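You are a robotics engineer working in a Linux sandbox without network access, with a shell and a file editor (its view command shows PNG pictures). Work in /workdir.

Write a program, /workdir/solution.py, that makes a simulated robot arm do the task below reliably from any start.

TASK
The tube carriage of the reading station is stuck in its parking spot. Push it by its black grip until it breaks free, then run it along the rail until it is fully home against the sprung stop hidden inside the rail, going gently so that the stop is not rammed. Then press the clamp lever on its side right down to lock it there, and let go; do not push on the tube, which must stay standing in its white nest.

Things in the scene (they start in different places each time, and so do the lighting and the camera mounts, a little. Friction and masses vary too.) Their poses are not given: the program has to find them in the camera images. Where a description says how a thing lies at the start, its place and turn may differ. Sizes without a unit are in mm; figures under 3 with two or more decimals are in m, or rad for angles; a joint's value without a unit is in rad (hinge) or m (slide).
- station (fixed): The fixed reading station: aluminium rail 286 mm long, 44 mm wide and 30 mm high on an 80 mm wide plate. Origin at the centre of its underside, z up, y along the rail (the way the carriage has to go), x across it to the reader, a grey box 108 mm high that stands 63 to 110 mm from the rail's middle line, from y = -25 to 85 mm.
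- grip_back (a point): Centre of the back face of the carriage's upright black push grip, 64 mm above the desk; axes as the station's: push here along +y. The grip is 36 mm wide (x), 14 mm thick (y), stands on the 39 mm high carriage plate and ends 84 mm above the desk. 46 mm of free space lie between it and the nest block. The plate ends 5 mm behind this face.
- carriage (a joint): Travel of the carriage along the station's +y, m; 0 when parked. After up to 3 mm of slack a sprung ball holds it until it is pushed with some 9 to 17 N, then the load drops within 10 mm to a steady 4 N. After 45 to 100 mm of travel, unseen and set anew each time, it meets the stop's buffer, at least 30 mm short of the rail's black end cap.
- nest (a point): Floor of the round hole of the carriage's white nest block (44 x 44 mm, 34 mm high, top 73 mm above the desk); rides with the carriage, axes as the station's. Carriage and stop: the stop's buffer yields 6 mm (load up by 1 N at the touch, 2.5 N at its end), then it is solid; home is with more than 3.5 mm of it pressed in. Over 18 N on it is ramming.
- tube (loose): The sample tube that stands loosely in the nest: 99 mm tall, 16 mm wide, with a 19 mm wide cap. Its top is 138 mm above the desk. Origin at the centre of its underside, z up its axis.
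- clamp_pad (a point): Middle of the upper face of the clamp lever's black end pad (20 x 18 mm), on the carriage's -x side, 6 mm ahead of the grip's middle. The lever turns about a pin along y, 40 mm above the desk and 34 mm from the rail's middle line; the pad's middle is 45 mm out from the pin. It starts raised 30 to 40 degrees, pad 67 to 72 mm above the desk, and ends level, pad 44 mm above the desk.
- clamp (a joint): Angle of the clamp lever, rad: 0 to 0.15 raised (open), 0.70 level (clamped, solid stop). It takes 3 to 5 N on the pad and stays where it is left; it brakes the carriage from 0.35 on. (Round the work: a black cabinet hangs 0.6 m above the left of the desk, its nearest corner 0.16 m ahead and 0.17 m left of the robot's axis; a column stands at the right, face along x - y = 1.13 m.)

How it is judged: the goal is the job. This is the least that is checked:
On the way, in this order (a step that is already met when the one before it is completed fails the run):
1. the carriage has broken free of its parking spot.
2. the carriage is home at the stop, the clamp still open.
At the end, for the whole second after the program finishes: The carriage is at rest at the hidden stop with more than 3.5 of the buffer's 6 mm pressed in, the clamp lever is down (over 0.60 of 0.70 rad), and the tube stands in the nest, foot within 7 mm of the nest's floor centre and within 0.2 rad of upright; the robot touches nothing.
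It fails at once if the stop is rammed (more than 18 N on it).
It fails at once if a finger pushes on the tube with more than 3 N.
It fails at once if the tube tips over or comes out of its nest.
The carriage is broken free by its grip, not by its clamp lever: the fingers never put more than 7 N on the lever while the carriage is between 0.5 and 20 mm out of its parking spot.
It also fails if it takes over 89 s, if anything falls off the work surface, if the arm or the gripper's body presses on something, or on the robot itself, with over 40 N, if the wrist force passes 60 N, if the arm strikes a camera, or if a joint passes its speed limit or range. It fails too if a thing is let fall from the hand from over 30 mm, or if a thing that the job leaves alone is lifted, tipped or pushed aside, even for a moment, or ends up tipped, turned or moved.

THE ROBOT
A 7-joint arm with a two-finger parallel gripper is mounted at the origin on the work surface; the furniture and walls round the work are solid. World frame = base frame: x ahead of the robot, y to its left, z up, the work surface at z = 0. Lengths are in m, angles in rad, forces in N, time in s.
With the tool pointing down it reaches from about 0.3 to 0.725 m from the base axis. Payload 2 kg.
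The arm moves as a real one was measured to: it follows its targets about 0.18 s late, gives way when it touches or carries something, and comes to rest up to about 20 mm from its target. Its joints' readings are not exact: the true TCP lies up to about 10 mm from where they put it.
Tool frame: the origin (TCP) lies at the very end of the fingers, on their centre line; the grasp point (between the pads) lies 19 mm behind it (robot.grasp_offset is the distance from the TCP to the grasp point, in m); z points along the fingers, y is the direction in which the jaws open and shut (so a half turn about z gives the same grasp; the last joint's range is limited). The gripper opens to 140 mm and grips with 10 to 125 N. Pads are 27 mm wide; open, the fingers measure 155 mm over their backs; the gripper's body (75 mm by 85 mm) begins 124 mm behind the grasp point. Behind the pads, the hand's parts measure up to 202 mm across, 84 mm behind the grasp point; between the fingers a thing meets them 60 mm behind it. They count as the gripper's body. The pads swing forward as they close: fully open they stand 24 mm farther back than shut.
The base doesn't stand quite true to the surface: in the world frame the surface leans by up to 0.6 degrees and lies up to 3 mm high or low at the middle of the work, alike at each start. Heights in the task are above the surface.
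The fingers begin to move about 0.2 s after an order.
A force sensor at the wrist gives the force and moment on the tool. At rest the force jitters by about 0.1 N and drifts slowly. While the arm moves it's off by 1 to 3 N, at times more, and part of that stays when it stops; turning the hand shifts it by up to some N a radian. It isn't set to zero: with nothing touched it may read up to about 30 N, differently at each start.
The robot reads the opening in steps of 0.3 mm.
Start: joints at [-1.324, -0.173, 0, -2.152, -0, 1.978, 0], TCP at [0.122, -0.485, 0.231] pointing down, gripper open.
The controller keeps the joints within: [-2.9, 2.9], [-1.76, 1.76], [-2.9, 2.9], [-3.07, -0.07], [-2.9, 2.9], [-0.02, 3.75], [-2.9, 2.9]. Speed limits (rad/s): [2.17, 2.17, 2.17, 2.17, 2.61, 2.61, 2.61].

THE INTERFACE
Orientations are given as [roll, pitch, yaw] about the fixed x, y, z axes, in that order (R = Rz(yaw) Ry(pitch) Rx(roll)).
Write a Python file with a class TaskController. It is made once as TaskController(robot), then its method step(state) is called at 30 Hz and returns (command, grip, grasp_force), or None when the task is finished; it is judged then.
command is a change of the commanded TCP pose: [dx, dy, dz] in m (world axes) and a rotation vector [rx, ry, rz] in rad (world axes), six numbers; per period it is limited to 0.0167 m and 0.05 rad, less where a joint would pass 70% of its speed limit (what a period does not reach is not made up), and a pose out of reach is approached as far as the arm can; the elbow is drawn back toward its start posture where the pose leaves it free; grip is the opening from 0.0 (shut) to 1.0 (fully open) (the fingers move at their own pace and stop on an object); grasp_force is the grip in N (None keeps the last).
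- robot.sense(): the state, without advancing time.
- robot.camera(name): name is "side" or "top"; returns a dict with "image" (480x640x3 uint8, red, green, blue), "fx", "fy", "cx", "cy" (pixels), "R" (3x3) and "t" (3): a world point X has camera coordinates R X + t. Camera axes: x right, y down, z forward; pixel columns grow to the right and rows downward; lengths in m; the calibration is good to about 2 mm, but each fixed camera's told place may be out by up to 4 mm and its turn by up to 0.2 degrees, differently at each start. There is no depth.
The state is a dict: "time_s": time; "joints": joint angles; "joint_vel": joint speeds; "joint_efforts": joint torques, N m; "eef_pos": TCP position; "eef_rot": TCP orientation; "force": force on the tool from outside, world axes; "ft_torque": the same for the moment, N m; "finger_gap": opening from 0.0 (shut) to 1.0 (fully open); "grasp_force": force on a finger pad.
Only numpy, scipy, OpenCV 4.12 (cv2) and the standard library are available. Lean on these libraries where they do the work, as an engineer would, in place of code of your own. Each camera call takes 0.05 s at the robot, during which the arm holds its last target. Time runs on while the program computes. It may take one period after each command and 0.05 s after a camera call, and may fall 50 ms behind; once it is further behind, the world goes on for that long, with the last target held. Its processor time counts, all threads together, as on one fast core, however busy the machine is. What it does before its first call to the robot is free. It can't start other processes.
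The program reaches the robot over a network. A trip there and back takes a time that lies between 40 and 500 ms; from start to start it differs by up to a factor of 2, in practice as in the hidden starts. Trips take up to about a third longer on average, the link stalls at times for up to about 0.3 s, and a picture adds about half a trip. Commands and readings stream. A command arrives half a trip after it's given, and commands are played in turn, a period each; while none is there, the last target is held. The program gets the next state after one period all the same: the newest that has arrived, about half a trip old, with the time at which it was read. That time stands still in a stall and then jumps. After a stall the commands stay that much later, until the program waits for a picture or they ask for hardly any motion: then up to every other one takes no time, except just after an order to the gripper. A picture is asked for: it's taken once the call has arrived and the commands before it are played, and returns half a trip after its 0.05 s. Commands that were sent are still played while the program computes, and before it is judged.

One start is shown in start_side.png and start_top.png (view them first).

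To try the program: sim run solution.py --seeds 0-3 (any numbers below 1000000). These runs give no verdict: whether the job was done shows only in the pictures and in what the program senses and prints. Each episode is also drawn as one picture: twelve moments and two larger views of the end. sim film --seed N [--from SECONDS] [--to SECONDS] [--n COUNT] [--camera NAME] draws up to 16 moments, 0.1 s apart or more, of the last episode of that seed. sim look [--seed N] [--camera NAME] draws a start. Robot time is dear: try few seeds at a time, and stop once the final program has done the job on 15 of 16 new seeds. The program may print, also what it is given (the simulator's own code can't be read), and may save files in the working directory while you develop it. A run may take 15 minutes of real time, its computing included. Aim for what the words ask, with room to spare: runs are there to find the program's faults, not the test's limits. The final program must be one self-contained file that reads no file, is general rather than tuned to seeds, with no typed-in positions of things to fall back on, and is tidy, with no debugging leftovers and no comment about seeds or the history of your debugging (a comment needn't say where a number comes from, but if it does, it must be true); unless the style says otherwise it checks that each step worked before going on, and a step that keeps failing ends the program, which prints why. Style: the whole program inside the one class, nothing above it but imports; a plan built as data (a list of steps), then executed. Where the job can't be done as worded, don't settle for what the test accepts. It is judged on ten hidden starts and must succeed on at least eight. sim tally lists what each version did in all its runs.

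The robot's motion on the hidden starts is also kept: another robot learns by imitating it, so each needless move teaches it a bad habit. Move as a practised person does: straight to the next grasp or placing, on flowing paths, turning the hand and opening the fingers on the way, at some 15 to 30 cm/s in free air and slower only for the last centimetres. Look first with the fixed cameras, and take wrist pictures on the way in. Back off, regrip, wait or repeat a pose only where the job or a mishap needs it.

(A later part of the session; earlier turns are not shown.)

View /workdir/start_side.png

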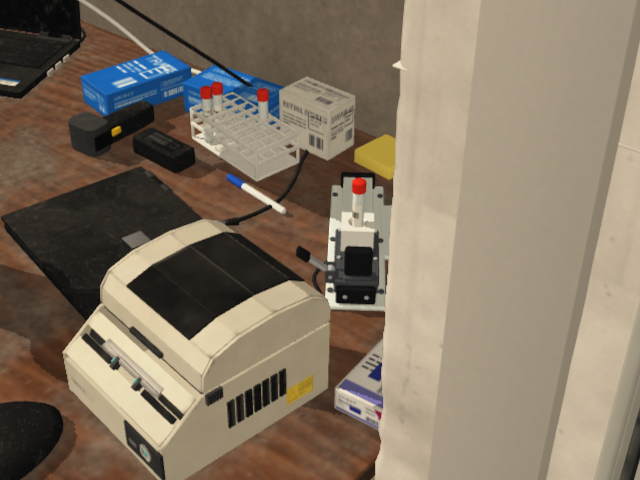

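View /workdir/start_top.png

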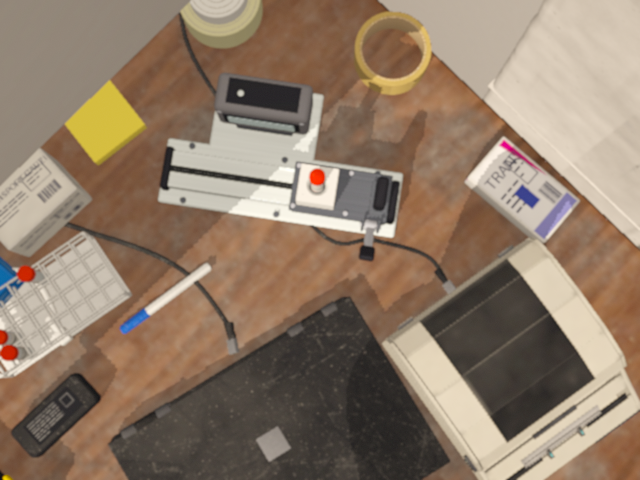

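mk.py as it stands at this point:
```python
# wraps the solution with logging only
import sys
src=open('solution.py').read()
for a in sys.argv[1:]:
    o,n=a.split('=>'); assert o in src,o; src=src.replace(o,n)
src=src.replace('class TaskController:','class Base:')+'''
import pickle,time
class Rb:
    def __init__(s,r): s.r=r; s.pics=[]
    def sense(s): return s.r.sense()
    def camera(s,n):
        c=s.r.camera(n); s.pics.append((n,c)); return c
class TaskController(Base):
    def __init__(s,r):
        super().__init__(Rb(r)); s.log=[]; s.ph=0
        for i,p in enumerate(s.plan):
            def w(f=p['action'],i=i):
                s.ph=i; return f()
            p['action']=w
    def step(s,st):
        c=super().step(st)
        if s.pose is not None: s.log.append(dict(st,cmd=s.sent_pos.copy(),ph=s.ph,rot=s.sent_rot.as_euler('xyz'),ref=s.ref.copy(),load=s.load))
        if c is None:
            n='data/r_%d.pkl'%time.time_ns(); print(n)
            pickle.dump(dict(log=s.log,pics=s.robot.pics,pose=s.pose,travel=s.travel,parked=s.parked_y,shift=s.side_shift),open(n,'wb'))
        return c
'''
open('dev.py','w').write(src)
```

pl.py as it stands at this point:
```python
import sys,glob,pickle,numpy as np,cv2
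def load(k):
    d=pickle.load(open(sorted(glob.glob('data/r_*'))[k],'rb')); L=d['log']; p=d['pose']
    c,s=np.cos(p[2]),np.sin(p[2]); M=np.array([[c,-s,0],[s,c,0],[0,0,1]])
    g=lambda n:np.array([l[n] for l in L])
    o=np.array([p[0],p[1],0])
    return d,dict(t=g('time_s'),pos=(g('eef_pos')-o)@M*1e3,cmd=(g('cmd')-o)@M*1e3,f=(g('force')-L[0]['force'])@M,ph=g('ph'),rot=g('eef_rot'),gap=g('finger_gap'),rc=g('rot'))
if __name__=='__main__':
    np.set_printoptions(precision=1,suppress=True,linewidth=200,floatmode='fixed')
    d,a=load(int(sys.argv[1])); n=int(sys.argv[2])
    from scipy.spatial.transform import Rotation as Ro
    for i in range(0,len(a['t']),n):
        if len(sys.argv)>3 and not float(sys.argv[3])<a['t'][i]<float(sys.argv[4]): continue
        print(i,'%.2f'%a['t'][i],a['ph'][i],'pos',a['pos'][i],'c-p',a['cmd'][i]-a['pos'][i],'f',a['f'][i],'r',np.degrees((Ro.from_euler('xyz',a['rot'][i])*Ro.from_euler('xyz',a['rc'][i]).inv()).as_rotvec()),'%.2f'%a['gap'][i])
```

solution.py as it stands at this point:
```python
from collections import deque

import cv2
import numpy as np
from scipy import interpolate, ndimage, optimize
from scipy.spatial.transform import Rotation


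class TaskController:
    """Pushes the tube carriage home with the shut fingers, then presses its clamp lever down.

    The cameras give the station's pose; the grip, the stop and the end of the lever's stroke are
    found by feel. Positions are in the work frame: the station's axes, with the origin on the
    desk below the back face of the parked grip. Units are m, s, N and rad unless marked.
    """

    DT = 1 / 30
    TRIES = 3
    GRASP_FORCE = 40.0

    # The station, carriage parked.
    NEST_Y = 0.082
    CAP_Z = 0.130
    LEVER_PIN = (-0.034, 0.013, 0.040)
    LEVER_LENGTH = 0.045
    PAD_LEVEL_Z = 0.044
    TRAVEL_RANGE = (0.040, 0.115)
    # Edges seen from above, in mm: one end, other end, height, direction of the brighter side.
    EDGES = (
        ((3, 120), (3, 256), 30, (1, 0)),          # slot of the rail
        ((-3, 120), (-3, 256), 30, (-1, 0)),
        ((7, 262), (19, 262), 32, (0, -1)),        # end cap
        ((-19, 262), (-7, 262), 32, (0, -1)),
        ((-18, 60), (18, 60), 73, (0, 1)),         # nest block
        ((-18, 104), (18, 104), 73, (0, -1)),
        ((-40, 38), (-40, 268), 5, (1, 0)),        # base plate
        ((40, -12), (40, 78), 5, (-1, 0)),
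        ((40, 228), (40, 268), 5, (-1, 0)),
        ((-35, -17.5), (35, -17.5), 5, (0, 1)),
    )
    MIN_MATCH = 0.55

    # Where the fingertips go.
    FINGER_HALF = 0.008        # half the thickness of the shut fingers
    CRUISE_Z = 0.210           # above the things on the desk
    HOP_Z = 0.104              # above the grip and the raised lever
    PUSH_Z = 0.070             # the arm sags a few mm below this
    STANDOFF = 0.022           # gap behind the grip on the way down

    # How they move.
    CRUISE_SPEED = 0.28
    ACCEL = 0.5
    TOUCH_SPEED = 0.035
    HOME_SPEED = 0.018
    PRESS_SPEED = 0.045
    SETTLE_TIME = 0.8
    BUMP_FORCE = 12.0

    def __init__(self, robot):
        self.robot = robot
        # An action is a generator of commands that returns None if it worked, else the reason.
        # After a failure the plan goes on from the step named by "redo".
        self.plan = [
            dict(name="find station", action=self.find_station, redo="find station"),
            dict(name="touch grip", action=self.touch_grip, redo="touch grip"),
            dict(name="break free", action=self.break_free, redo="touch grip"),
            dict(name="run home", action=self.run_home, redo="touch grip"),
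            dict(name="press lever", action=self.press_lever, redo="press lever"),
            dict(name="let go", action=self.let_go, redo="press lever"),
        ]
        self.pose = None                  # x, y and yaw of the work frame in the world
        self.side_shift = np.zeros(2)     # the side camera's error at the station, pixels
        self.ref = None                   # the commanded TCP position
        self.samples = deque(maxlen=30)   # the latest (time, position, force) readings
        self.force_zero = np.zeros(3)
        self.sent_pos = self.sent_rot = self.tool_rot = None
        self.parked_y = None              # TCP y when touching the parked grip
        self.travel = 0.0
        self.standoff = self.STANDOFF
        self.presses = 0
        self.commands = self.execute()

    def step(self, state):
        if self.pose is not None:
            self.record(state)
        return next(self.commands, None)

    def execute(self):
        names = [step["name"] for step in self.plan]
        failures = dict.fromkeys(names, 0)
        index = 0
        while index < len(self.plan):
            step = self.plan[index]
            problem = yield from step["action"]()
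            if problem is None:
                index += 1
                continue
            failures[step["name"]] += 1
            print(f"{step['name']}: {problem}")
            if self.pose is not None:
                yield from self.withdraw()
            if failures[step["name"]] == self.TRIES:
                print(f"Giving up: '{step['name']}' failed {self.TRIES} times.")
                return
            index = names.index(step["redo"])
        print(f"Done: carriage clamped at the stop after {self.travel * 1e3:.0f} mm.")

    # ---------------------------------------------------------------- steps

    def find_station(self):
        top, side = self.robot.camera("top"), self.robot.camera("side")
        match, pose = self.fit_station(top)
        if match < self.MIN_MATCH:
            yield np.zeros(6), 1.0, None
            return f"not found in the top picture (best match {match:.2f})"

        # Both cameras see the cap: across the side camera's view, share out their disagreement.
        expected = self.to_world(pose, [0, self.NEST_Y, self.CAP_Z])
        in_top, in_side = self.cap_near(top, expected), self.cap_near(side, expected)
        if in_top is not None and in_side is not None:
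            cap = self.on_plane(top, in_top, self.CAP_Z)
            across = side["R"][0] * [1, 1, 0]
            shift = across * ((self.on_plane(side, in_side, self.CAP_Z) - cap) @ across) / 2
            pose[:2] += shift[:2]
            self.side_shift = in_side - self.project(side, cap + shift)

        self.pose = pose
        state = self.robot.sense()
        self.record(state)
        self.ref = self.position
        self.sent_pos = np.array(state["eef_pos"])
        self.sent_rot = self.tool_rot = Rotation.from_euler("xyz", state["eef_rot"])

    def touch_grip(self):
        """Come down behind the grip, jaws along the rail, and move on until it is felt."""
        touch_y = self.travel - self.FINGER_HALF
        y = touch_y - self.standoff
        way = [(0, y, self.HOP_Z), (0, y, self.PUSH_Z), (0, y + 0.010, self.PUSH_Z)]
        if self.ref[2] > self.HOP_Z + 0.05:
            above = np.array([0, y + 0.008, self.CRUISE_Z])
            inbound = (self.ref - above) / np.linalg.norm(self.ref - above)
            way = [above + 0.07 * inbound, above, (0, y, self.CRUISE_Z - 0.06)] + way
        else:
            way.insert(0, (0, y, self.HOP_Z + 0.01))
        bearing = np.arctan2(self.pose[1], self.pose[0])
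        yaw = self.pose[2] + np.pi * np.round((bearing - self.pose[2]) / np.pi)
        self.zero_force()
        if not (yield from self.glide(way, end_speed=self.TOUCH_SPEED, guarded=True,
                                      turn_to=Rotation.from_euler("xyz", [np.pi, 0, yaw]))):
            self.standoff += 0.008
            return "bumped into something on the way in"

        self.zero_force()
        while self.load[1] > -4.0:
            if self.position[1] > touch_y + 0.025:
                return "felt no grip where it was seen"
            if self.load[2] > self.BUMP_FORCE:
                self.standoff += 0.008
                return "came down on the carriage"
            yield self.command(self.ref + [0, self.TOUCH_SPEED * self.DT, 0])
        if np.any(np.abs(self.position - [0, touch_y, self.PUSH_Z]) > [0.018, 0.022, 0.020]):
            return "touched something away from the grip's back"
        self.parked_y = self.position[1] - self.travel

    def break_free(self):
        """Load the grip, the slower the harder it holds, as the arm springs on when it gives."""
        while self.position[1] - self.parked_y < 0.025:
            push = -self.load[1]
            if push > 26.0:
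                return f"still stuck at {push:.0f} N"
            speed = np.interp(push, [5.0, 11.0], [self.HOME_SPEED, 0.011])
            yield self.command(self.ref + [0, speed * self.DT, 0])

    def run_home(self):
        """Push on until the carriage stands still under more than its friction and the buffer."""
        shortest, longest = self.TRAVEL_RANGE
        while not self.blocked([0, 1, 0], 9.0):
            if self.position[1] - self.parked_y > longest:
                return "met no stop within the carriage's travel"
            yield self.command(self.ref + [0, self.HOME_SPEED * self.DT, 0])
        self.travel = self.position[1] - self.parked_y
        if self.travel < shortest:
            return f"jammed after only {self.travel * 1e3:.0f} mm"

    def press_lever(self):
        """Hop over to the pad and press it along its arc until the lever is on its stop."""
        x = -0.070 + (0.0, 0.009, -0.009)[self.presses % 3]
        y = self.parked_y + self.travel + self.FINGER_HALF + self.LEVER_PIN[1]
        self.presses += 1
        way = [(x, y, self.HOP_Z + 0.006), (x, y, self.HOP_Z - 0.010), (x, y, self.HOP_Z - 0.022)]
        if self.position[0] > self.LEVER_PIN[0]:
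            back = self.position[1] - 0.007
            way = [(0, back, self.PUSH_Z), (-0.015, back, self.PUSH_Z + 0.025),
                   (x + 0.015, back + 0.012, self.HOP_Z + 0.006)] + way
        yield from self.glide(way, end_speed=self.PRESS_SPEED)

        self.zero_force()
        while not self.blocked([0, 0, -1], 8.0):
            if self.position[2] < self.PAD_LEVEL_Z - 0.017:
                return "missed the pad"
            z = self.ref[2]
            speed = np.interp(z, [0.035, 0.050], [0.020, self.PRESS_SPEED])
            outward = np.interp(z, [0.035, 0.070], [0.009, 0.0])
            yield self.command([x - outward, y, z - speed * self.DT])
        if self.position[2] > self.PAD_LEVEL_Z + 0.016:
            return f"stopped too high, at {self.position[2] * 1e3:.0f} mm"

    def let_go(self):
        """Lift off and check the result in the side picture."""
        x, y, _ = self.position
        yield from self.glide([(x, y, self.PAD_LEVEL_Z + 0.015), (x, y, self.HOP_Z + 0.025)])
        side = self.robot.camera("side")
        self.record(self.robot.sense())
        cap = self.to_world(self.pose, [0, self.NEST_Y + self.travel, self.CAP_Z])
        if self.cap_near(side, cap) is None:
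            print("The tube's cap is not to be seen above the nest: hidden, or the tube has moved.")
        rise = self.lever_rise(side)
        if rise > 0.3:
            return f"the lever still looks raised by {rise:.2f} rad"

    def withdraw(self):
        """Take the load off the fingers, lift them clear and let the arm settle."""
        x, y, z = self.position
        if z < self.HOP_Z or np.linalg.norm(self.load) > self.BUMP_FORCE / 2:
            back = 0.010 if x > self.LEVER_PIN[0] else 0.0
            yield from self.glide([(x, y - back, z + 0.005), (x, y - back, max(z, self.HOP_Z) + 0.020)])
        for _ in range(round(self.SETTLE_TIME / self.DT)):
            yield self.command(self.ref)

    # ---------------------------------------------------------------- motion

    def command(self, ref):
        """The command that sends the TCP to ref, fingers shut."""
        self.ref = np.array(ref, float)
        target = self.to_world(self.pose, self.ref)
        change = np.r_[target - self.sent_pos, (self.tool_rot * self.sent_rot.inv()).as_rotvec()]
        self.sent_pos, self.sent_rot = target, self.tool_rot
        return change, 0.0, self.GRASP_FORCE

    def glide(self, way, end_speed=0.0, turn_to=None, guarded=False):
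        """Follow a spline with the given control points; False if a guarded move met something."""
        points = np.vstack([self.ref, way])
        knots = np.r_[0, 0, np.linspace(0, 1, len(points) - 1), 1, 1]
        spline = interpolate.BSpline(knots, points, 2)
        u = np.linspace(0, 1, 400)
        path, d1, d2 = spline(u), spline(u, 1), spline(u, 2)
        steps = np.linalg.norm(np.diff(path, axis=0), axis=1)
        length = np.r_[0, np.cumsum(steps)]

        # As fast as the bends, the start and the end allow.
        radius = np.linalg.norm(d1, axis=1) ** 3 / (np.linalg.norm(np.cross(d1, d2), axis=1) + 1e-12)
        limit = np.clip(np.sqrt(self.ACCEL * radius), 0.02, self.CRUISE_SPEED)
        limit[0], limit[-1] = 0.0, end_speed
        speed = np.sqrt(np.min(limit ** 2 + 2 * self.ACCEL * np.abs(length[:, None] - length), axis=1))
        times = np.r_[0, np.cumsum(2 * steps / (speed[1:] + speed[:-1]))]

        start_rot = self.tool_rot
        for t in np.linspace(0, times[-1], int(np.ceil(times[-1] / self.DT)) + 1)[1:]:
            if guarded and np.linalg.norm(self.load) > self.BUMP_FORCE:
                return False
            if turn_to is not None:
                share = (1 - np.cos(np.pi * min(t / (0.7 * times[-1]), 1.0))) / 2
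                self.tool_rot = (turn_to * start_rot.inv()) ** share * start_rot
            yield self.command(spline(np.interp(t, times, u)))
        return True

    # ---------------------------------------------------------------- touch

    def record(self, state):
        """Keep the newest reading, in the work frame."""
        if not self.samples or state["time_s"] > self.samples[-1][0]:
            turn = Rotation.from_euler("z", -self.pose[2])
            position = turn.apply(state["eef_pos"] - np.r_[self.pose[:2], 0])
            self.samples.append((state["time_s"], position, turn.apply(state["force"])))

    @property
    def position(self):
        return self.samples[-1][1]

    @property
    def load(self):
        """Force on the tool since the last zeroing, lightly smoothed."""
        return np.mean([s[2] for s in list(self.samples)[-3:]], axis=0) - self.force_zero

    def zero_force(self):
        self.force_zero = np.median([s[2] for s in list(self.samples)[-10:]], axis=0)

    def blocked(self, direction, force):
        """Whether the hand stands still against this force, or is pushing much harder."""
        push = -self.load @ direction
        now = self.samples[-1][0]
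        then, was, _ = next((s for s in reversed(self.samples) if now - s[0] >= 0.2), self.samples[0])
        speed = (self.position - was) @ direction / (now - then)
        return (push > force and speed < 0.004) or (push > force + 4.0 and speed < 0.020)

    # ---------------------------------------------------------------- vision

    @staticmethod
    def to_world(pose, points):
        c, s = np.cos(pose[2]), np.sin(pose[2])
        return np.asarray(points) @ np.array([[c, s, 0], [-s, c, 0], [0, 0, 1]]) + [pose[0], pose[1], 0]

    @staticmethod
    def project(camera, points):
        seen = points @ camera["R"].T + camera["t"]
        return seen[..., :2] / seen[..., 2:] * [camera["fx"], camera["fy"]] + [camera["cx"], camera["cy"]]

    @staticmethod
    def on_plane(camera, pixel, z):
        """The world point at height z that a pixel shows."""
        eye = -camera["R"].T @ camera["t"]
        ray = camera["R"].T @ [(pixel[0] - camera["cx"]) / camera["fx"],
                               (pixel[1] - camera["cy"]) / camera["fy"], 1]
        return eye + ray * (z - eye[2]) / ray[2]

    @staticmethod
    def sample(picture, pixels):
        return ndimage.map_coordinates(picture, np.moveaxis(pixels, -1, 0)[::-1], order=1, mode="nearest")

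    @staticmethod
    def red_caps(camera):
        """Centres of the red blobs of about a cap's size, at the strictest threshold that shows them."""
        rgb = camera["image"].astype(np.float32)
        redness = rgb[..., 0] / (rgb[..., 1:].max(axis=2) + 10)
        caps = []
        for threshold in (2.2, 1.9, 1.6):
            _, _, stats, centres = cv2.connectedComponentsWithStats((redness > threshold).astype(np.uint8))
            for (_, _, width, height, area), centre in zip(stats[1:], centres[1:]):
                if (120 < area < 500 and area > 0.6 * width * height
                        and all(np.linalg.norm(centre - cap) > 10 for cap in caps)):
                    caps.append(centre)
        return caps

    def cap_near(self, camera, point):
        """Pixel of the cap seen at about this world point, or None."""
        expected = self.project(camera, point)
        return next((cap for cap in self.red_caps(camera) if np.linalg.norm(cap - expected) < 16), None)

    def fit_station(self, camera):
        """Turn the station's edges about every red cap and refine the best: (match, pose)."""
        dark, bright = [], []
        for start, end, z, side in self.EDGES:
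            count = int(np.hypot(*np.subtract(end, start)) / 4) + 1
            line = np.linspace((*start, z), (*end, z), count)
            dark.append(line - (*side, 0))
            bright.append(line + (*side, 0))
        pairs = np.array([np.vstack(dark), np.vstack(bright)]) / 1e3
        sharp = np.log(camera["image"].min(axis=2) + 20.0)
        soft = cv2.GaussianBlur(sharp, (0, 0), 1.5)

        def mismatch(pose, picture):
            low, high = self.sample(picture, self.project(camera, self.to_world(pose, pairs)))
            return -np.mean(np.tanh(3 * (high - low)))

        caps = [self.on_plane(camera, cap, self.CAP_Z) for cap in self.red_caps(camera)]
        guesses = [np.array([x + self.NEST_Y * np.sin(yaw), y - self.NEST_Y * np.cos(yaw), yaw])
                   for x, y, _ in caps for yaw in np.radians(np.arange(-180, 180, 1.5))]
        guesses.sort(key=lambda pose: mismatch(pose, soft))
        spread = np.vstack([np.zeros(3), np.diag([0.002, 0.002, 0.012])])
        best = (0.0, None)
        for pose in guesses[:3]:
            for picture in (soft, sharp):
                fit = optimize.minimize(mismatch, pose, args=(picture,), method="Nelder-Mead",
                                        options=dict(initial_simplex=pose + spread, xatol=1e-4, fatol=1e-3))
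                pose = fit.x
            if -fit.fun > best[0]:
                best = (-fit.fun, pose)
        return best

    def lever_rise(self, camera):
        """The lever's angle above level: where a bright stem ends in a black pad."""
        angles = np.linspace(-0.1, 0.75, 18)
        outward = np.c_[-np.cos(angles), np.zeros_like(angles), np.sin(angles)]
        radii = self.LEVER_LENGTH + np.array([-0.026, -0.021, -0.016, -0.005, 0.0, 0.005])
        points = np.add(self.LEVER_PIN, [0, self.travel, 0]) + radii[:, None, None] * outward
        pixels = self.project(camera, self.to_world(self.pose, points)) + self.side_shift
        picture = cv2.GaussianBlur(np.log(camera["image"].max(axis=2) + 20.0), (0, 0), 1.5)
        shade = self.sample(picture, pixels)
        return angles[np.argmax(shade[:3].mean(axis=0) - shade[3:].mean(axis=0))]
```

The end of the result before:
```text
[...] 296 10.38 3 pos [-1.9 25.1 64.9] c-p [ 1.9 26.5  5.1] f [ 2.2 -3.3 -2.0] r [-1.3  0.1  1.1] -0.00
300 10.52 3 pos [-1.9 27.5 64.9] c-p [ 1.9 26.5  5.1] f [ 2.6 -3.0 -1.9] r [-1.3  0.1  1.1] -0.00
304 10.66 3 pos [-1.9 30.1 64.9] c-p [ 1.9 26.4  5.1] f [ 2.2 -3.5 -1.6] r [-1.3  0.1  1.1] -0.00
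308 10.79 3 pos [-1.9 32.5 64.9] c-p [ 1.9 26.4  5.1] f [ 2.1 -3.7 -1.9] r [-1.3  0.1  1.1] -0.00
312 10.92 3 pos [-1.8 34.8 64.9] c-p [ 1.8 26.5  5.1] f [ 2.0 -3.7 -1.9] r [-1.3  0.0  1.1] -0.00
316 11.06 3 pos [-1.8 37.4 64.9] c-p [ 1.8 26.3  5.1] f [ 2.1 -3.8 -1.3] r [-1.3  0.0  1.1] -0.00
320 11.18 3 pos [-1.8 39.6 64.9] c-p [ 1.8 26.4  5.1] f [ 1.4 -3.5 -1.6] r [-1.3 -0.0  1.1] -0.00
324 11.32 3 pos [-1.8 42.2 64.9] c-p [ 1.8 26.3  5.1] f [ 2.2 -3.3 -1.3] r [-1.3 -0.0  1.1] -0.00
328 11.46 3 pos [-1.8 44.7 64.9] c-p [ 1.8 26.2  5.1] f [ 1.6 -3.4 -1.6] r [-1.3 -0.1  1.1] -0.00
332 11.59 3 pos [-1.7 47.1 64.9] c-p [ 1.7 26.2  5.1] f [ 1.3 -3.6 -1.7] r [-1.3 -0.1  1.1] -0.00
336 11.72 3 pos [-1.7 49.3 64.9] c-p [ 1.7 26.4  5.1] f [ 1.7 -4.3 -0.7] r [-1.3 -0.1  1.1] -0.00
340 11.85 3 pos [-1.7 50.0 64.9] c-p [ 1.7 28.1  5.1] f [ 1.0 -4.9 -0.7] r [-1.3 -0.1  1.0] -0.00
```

```bash
cd /workdir; python3 - <<'E'
s=open('solution.py').read()
def R(a,b):
    global s
    assert s.count(a)==1,a; s=s.replace(a,b)
R("        self.presses = 0\n","        self.asides = deque([0.0, 0.010, -0.010])   # sideways aim; the next is tried after a miss\n")
R("""    STANDOFF = 0.022 ""","""    PUSH_X = 0.003             # a little away from the lever
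    PRESS_X = -0.066           # on the inner part of the raised pad
    STANDOFF = 0.022 """)
R("""        y = touch_y - self.standoff
        way = [(0, y, self.HOP_Z), (0, y, self.PUSH_Z), (0, y + 0.010, self.PUSH_Z)]""",
"""        x, y = self.PUSH_X + self.asides[0], touch_y - self.standoff
        way = [(x, y, self.HOP_Z), (x, y, self.PUSH_Z), (x, y + 0.010, self.PUSH_Z)]""")
R("np.array([0, y + 0.008","np.array([x, y + 0.008")
R("(0, y, self.CRUISE_Z - 0.06)","(x, y, self.CRUISE_Z - 0.06)")
R("(0, y, self.HOP_Z + 0.01)","(x, y, self.HOP_Z + 0.01)")
R("[0, touch_y, self.PUSH_Z]","[x, touch_y, self.PUSH_Z]")
R("""                return "felt no grip""","""                self.asides.rotate(-1)
                return "felt no grip""")
R("x = -0.070 + (0.0, 0.009, -0.009)[self.presses % 3]","x = self.PRESS_X + self.asides[0]")
R("        self.presses += 1\n","")
R("self.LEVER_PIN[1]\n","self.LEVER_PIN[1] + 0.001\n")
R("""            back = self.position[1] - 0.007
            way = [(0, back, self.PUSH_Z), (-0.015, back, self.PUSH_Z + 0.025),""","""            here, back = self.ref[0], self.position[1] - 0.007
            way = [(here, back, self.PUSH_Z), (here - 0.015, back, self.PUSH_Z + 0.025),""")
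R("""                return "missed the pad\"""","""                self.asides.rotate(-1)
                return "missed the pad\"""")
R("""            return f"stopped too""","""            self.asides.rotate(-1)
            return f"stopped too""")
R("""            return f"the lever still""","""            self.asides.rotate(-1)
            return f"the lever still""")
open('solution.py','w').write(s)
E
echo "--- lever aim 18 mm outward"; python3 mk.py 'PRESS_X = -0.066=>PRESS_X = -0.084'; sim run dev.py --seeds 10 | grep -v -e data/
echo "--- 22 mm forward"; python3 mk.py '            pose[:2] += shift[:2]=>            shift += [0.005, 0.022, 0]; pose[:2] += shift[:2]'; sim run dev.py --seeds 11 | grep -v -e data/
echo "--- lever aim 10 mm inward"; python3 mk.py 'PRESS_X = -0.066=>PRESS_X = -0.056'; sim run dev.py --seeds 12 | grep -v -e data/
python3 sm.py 3
```

View /workdir/pics/a.png

```text
--- lever aim 18 mm outward
seed 10: ran (28.63 s)
  peaks (forces smoothed over 0.04 s; joint_speed as a share of its limit): {'wrist_N': 16.23, 'joint_speed': 0.27}
  printed:
    press lever: missed the pad
    press lever: missed the pad
    press lever: missed the pad
    Giving up: 'press lever' failed 3 times.
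seed 10 drawn, picture: /workdir/pics/film_25_10.png
1 run
--- 22 mm forward
seed 11: ran (18.77 s, 0.05 s of it while the program computed)
  peaks (forces smoothed over 0.04 s; joint_speed as a share of its limit): {'wrist_N': 21.54, 'joint_speed': 0.25}
  printed:
    touch grip: came down on the carriage
    Done: carriage clamped at the stop after 84 mm.
seed 11 drawn, picture: /workdir/pics/film_26_11.png
1 run
--- lever aim 10 mm inward
seed 12: ran (18.12 s)
  peaks (forces smoothed over 0.04 s; joint_speed as a share of its limit): {'wrist_N': 18.4, 'joint_speed': 0.26}
  printed:
    Done: carriage clamped at the stop after 100 mm.
seed 12 drawn, picture: /workdir/pics/film_27_12.png
1 run
T27.1 lag0.54 z90 [  1.7 -26.7] touch [ 1.8 -9.2 64.5] det 16.0 trav 104 stopF 12.4 hop z121 pad [-95.5  17.7] bot [-101.8   15.3  117.4] Fz -0.1 rise 0.75 hopF 2.8
T16.9 lag0.38 z90 [  0.8 -27.0] touch [  0.7 -26.1  64.6] det 12.2 trav 84 stopF 11.7 hop z106 pad [-67.3  19.2] bot [-79.1  19.4  48.2] Fz 18.0 rise 0.05 hopF 1.8
T16.2 lag0.47 z90 [  1.7 -27.0] touch [  1.1 -10.9  64.4] det 16.0 trav 100 stopF 11.9 hop z106 pad [-57.0  19.5] bot [-69.7  19.5  48.5] Fz 17.4 rise -0.00 hopF 3.1
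```

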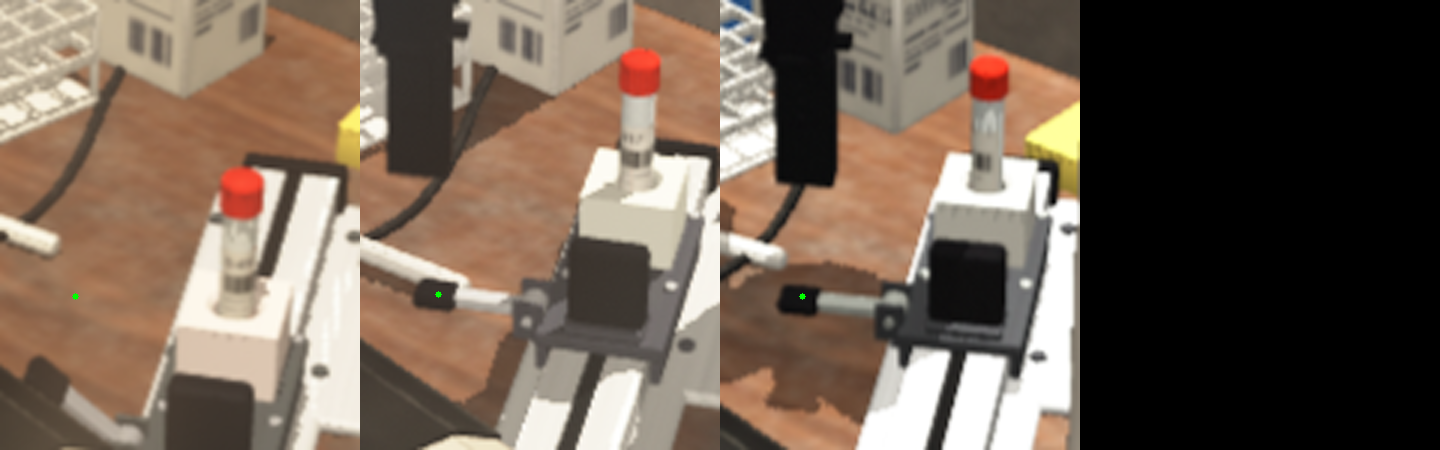

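```bash
cd /workdir; python3 pl.py -3 4 12 24 | cut -c1-90; sim film --seed 10 --from 13.3 --to 20.5 --n 16 --camera side
```

```bash
cd /workdir; python3 -c "
import cv2,glob,os
f=max(glob.glob('pics/part_*_10.png'),key=os.path.getmtime); im=cv2.imread(f); print(im.shape); import numpy as np
h,w=im.shape[0]//4,im.shape[1]//4
cv2.imwrite('pics/a.png',cv2.resize(np.vstack([np.hstack([im[r*h+int(.25*h):r*h+int(.6*h),c*w+int(.38*w):c*w+int(.65*w)] for c in range(4)]) for r in range(4)]),None,fx=4,fy=4,interpolation=cv2.INTER_CUBIC))"
```

View /workdir/pics/a.png

```text
344 12.09 3 pos [ 2.2 94.0 64.8] c-p [ 0.8 34.6  5.2] f [ 1.3 -6.9 -0.8] r [-1.5 -0.1  0.9
348 12.23 3 pos [ 2.2 94.1 64.8] c-p [ 0.8 36.8  5.2] f [ 0.9 -8.4 -0.5] r [-1.6 -0.1  0.8
352 12.36 3 pos [ 2.2 94.3 64.8] c-p [ 0.8 39.1  5.2] f [ 1.2 -9.1 -0.6] r [-1.7 -0.1  0.7
356 12.49 4 pos [ 2.2 94.4 64.9] c-p [ 0.8 37.1  5.1] f [  1.0 -10.2  -0.4] r [-1.7 -0.1  
360 12.63 4 pos [ 2.2 94.5 64.9] c-p [ 0.7 26.1  5.4] f [  0.9 -10.9  -0.4] r [-1.8 -0.0  
364 12.78 4 pos [ 2.1 94.7 64.9] c-p [-0.6  7.6  7.5] f [  1.0 -11.8  -0.3] r [-1.9  0.1  
368 12.91 4 pos [ 2.1 94.8 64.9] c-p [-3.6 -5.0 12.5] f [  1.1 -12.8   0.1] r [-1.9  0.1  
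372 12.96 4 pos [ 2.1 94.8 64.9] c-p [-8.0 -7.4 19.6] f [  1.0 -13.0   0.1] r [-1.9  0.2  
376 13.16 4 pos [ 2.2 94.4 65.0] c-p [-20.0  -5.5  29.1] f [ 0.3 -9.8 -0.2] r [-2.0  0.2  
380 13.31 4 pos [ 2.3 93.7 65.0] c-p [-42.3  -0.5  37.4] f [-0.6 -4.3 -0.6] r [-2.0  0.2  
384 13.44 4 pos [ 2.3 93.0 65.1] c-p [-65.2   6.6  42.9] f [-0.2 -0.3 -0.4] r [-1.5  0.1 -
388 13.55 4 pos [ 3.7 90.4 67.4] c-p [-79.8  17.0  42.6] f [ 0.5 -0.4 -0.2] r [-1.2 -0.1 -
392 13.69 4 pos [ 4.6 86.8 74.4] c-p [-87.2  28.0  33.0] f [ 0.7 -0.6 -0.3] r [-1.1 -0.4 -
396 13.84 4 pos [-3.8 86.6 84.7] c-p [-80.2  29.7  14.6] f [ 2.1 -1.4 -1.0] r [-1.1 -0.5 -
400 13.97 4 pos [-21.2  89.5  93.3] c-p [-62.8  26.9  -7.2] f [-0.4 -1.4 -0.4] r [-0.9 -0.
404 14.10 4 pos [-45.1  96.3 101.4] c-p [-38.9  20.0 -22.4] f [ 0.2 -1.2  0.1] r [-0.7  0.
408 14.24 4 pos [-66.1 105.0 106.6] c-p [-17.9  11.4 -33.6] f [ 0.1 -0.7  0.0] r [-0.6  0.
412 14.38 4 pos [-77.1 111.8 105.4] c-p [ -7.3   4.6 -38.4] f [-1.0 -0.0  0.6] r [-0.5  0.
416 14.51 4 pos [-81.3 113.6  97.5] c-p [ -4.7   2.8 -36.5] f [-0.1 -0.2 -0.0] r [-0.5  0.
420 14.62 4 pos [-83.9 113.1  88.3] c-p [ -3.6   3.2 -33.3] f [ 0.4  0.1 -1.1] r [-0.5  0.
424 14.77 4 pos [-85.5 113.0  78.7] c-p [ -3.5   3.4 -29.7] f [-0.2  0.2 -0.9] r [-0.5  0.
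428 14.88 4 pos [-85.6 113.1  73.0] c-p [ -4.9   3.3 -29.3] f [ 0.6 -0.7 -0.1] r [-0.5  0.
432 15.01 4 pos [-85.6 113.2  67.8] c-p [ -6.0   3.2 -28.4] f [ 0.4 -0.5 -0.3] r [-0.5  0.
436 15.14 4 pos [-86.4 113.1  62.2] c-p [ -6.1   3.2 -26.1] f [ 1.0 -1.3 -0.1] r [-0.4  0.
440 15.31 4 pos [-88.2 112.9  54.8] c-p [ -4.8   3.5 -21.5] f [-0.1 -0.5 -0.5] r [-0.4  0.
444 15.43 4 pos [-89.7 112.6  49.2] c-p [ -3.3   3.7 -18.5] f [ 0.4 -0.4  0.3] r [-0.4  0.
448 15.56 4 pos [-91.1 112.5  44.0] c-p [ -1.9   3.9 -16.0] f [ 0.8 -0.5 -0.4] r [-0.4  0.
452 15.71 4 pos [-92.5 112.2  39.0] c-p [ -0.5   4.1 -13.7] f [-0.1 -0.9  0.3] r [-0.4  0.
456 15.83 4 pos [-93.3 112.1  35.9] c-p [  0.3   4.2 -13.2] f [ 0.9 -0.4 -0.1] r [-0.4  0.
460 15.97 4 pos [-93.8 112.1  33.4] c-p [  0.8   4.3 -13.4] f [ 0.2 -0.8  0.3] r [-0.3  0.
464 16.09 4 pos [-94.0 112.2  31.2] c-p [  1.0   4.2 -13.8] f [ 0.5 -0.8  0.3] r [-0.3  0.
468 16.23 4 pos [-94.0 112.3  28.5] c-p [  1.0   4.0 -13.8] f [ 0.6 -0.7  0.6] r [-0.3  0.
472 16.36 4 pos [-94.1 112.5  26.0] c-p [  1.0   3.7 -11.6] f [ 0.2 -0.7  0.2] r [-0.3  0.
476 16.48 4 pos [-94.1 112.6  23.6] c-p [ 0.7  2.5 -0.9] f [ 0.3 -0.1  0.0] r [-0.3  0.5  
480 16.64 4 pos [-94.1 112.7  20.2] c-p [ 0.4  1.1 19.3] f [ 0.3 -0.6  0.4] r [-0.3  0.5  
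484 16.74 4 pos [-94.1 112.8  18.2] c-p [ 0.2  0.2 46.6] f [ 0.2 -0.4  0.5] r [-0.3  0.5  
488 16.90 4 pos [-94.1 112.9  15.1] c-p [ 0.1 -0.4 77.0] f [ 0.2 -0.7  0.1] r [-0.3  0.5  
492 17.03 4 pos [-94.3 112.8  14.1] c-p [ 0.2 -0.4 97.0] f [ 0.5 -0.4  0.5] r [-0.3  0.5  
496 17.15 4 pos [-93.5 112.5  15.2] c-p [ -0.5  -0.0 106.4] f [-0.5 -0.6 -0.6] r [-0.3  0.
500 17.31 4 pos [-90.5 111.7  27.1] c-p [-3.5  0.7 96.9] f [-1.2 -0.6 -1.9] r [-0.4 -0.1  
504 17.42 4 pos [-90.3 110.8  45.5] c-p [-3.8  1.6 78.5] f [ 0.6 -1.1  0.6] r [-0.5 -0.1  
508 17.57 4 pos [-89.6 110.0  79.3] c-p [-4.5  2.4 44.7] f [ 1.8  0.8 -0.8] r [-0.6 -0.3  
512 17.68 4 pos [-89.7 109.7 101.7] c-p [-4.4  2.7 22.3] f [-1.2 -1.0  0.7] r [-0.7 -0.6  
516 17.83 4 pos [-90.5 109.3 117.2] c-p [-3.6  3.1  6.8] f [0.2 0.0 1.6] r [-0.7 -0.8  0.9
520 17.97 4 pos [-90.9 109.2 119.5] c-p [-3.2  3.2  4.5] f [ 0.3 -1.0 -0.3] r [-0.7 -0.8  
524 18.11 4 pos [-91.3 109.1 119.4] c-p [-2.6  3.3  4.4] f [ 0.1 -0.8 -0.3] r [-0.7 -0.7  
528 18.23 4 pos [-91.4 109.1 119.4] c-p [2.7 4.4 0.7] f [ 0.2 -0.8 -0.1] r [-0.7 -0.7  0.9
532 18.38 4 pos [-91.4 109.1 119.4] c-p [13.4  6.5 -9.0] f [ 0.2 -0.8 -0.1] r [-0.7 -0.7  
536 18.50 4 pos [-91.4 109.1 119.4] c-p [ 17.4   7.3 -18.3] f [ 0.2 -0.8 -0.2] r [-0.7 -0.
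540 18.62 4 pos [-91.4 109.0 118.9] c-p [ 17.4   7.3 -30.0] f [-0.2 -0.7 -0.2] r [-0.7 -0.
544 18.77 4 pos [-88.7 109.5 114.2] c-p [ 14.7   6.9 -33.7] f [-0.5 -0.7 -0.3] r [-0.7 -0.
548 18.89 4 pos [-85.1 110.2 106.2] c-p [ 11.1   6.2 -31.7] f [-0.0 -0.2  0.4] r [-0.6  0.
552 19.03 4 pos [-82.0 110.9  93.0] c-p [  8.0   5.5 -24.5] f [ 0.7  0.2 -0.6] r [-0.6  0.
556 19.16 4 pos [-80.8 111.3  81.8] c-p [  5.2   5.1 -19.3] f [-0.5 -0.1 -1.0] r [-0.5  0.
560 19.31 4 pos [-83.0 111.4  77.3] c-p [  5.9   4.9 -20.8] f [-5.3 -1.8  6.6] r [-0.4  0.
564 19.44 4 pos [-83.5 111.3  76.8] c-p [  4.9   5.0 -26.3] f [-4.2 -0.9  6.5] r [-0.4  0.
568 19.57 4 pos [-85.7 111.3  73.4] c-p [  5.6   5.0 -28.5] f [-4.3 -0.8  6.0] r [-0.4  1.
572 19.69 4 pos [-88.6 111.3  67.8] c-p [  7.3   5.0 -27.4] f [-4.8 -0.3  5.5] r [-0.3  1.
576 19.83 4 pos [-91.8 111.5  59.1] c-p [  9.5   4.9 -22.2] f [-4.8 -0.5  5.3] r [-0.3  1.
580 19.97 4 pos [-93.4 111.6  51.0] c-p [ 10.4   4.8 -17.0] f [-4.3 -1.5  3.7] r [-0.2  1.
584 20.09 4 pos [-93.8 111.7  45.0] c-p [ 10.8   4.6 -13.7] f [-4.3 -0.6  3.1] r [-0.2  1.
588 20.23 4 pos [-94.0 111.9  41.8] c-p [ 11.0   4.5 -13.2] f [-4.4 -1.0  4.5] r [-0.2  1.
592 20.36 4 pos [-94.1 112.0  39.8] c-p [ 11.1   4.4 -13.8] f [-3.5 -0.8  3.8] r [-0.2  1.
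596 20.48 4 pos [-94.2 112.1  37.8] c-p [ 11.2   4.3 -14.4] f [-3.6 -0.9  4.5] r [-0.2  1.
600 20.63 4 pos [-94.3 112.2  34.9] c-p [ 11.3   4.2 -14.2] f [-3.9 -1.0  4.0] r [-0.2  1.
604 20.77 4 pos [-94.4 112.2  32.2] c-p [ 11.4   4.1 -14.2] f [-3.8 -0.9  3.8] r [-0.2  1.
608 20.90 4 pos [-94.5 112.3  29.5] c-p [ 11.5   4.1 -14.2] f [-3.9 -1.1  4.3] r [-0.2  1.
612 21.03 4 pos [-94.7 112.4  26.9] c-p [ 11.5   3.9 -13.4] f [-4.2 -0.6  4.7] r [-0.2  1.
616 21.17 4 pos [-94.8 112.4  24.4] c-p [ 9.0  3.0 -5.1] f [-4.2 -0.5  4.6] r [-0.2  1.5  
620 21.30 4 pos [-94.9 112.5  21.8] c-p [ 5.4  1.7 11.9] f [-4.2 -0.7  4.6] r [-0.2  1.6  
624 21.41 4 pos [-95.0 112.5  19.8] c-p [ 2.6  0.6 37.2] f [-4.5 -0.6  4.4] r [-0.2  1.6  
628 21.56 4 pos [-95.0 112.5  18.9] c-p [ 1.0  0.0 66.7] f [-3.7 -0.6  4.0] r [-0.2  1.5  
632 21.70 4 pos [-94.7 112.6  19.9] c-p [ 0.2 -0.2 87.1] f [-3.5 -0.2 -3.0] r [-0.2  1.5  
636 21.84 4 pos [-94.4 112.4  28.8] c-p [-0.2 -0.0 91.0] f [-1.0 -0.2 -4.0] r [-0.2  1.3  
640 21.95 4 pos [-93.9 111.4  47.6] c-p [-0.8  1.0 76.4] f [-0.0 -1.7 -1.9] r [-0.3  0.9  
644 22.11 4 pos [-90.4 110.5  86.3] c-p [-4.2  1.9 37.7] f [ 0.2 -1.2  1.4] r [-0.5 -0.2  
648 22.23 4 pos [-90.4 110.1 109.6] c-p [-4.3  2.3 14.4] f [ 0.0 -0.2  1.0] r [-0.6 -0.6  
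652 22.37 4 pos [-91.3 109.8 120.1] c-p [-3.4  2.6  3.9] f [-0.0 -0.6  1.6] r [-0.6 -0.8  
656 22.50 4 pos [-91.8 109.6 120.6] c-p [-2.9  2.7  3.4] f [ 0.5 -0.5 -0.1] r [-0.6 -0.8  
660 22.64 4 pos [-92.0 109.6 120.5] c-p [-2.6  2.8  3.5] f [ 0.5 -0.6 -0.0] r [-0.6 -0.7  
664 22.77 4 pos [-92.0 109.6 120.5] c-p [-2.6  2.8  3.5] f [ 0.5 -0.6 -0.2] r [-0.6 -0.7  
668 22.91 4 pos [-92.1 109.6 120.5] c-p [-2.4  3.9 -0.4] f [ 0.4 -0.6 -0.1] r [-0.6 -0.7  
672 23.02 4 pos [-92.1 109.6 120.5] c-p [ -2.0   6.3 -12.4] f [ 0.4 -0.6 -0.1] r [-0.6 -0.
676 23.17 4 pos [-92.0 109.6 120.5] c-p [ -2.0   6.8 -28.7] f [ 0.5 -0.7 -0.1] r [-0.6 -0.
680 23.31 4 pos [-92.3 109.6 119.8] c-p [ -1.7   6.7 -37.8] f [ 0.7 -1.0  0.9] r [-0.6 -0.
684 23.44 4 pos [-94.5 110.3 114.2] c-p [  0.5   6.1 -38.2] f [-0.3 -0.5  1.0] r [-0.6 -0.
688 23.55 4 pos [-95.1 111.4 104.0] c-p [  1.1   4.9 -34.0] f [ 0.5 -0.9  1.0] r [-0.5  0.
692 23.70 4 pos [-95.4 112.1  86.5] c-p [  0.2   4.3 -22.5] f [ 0.4  0.8 -0.4] r [-0.5  0.
696 23.84 4 pos [-95.4 112.2  75.6] c-p [ -1.3   4.2 -17.6] f [-0.1 -0.5 -0.9] r [-0.4  0.
700 23.98 4 pos [-95.1 112.3  70.4] c-p [ -3.2   4.0 -18.4] f [ 0.2 -0.2 -0.4] r [-0.4  0.
picture: /workdir/pics/part_1_10.png
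```

```text
(900, 1200, 3)
```

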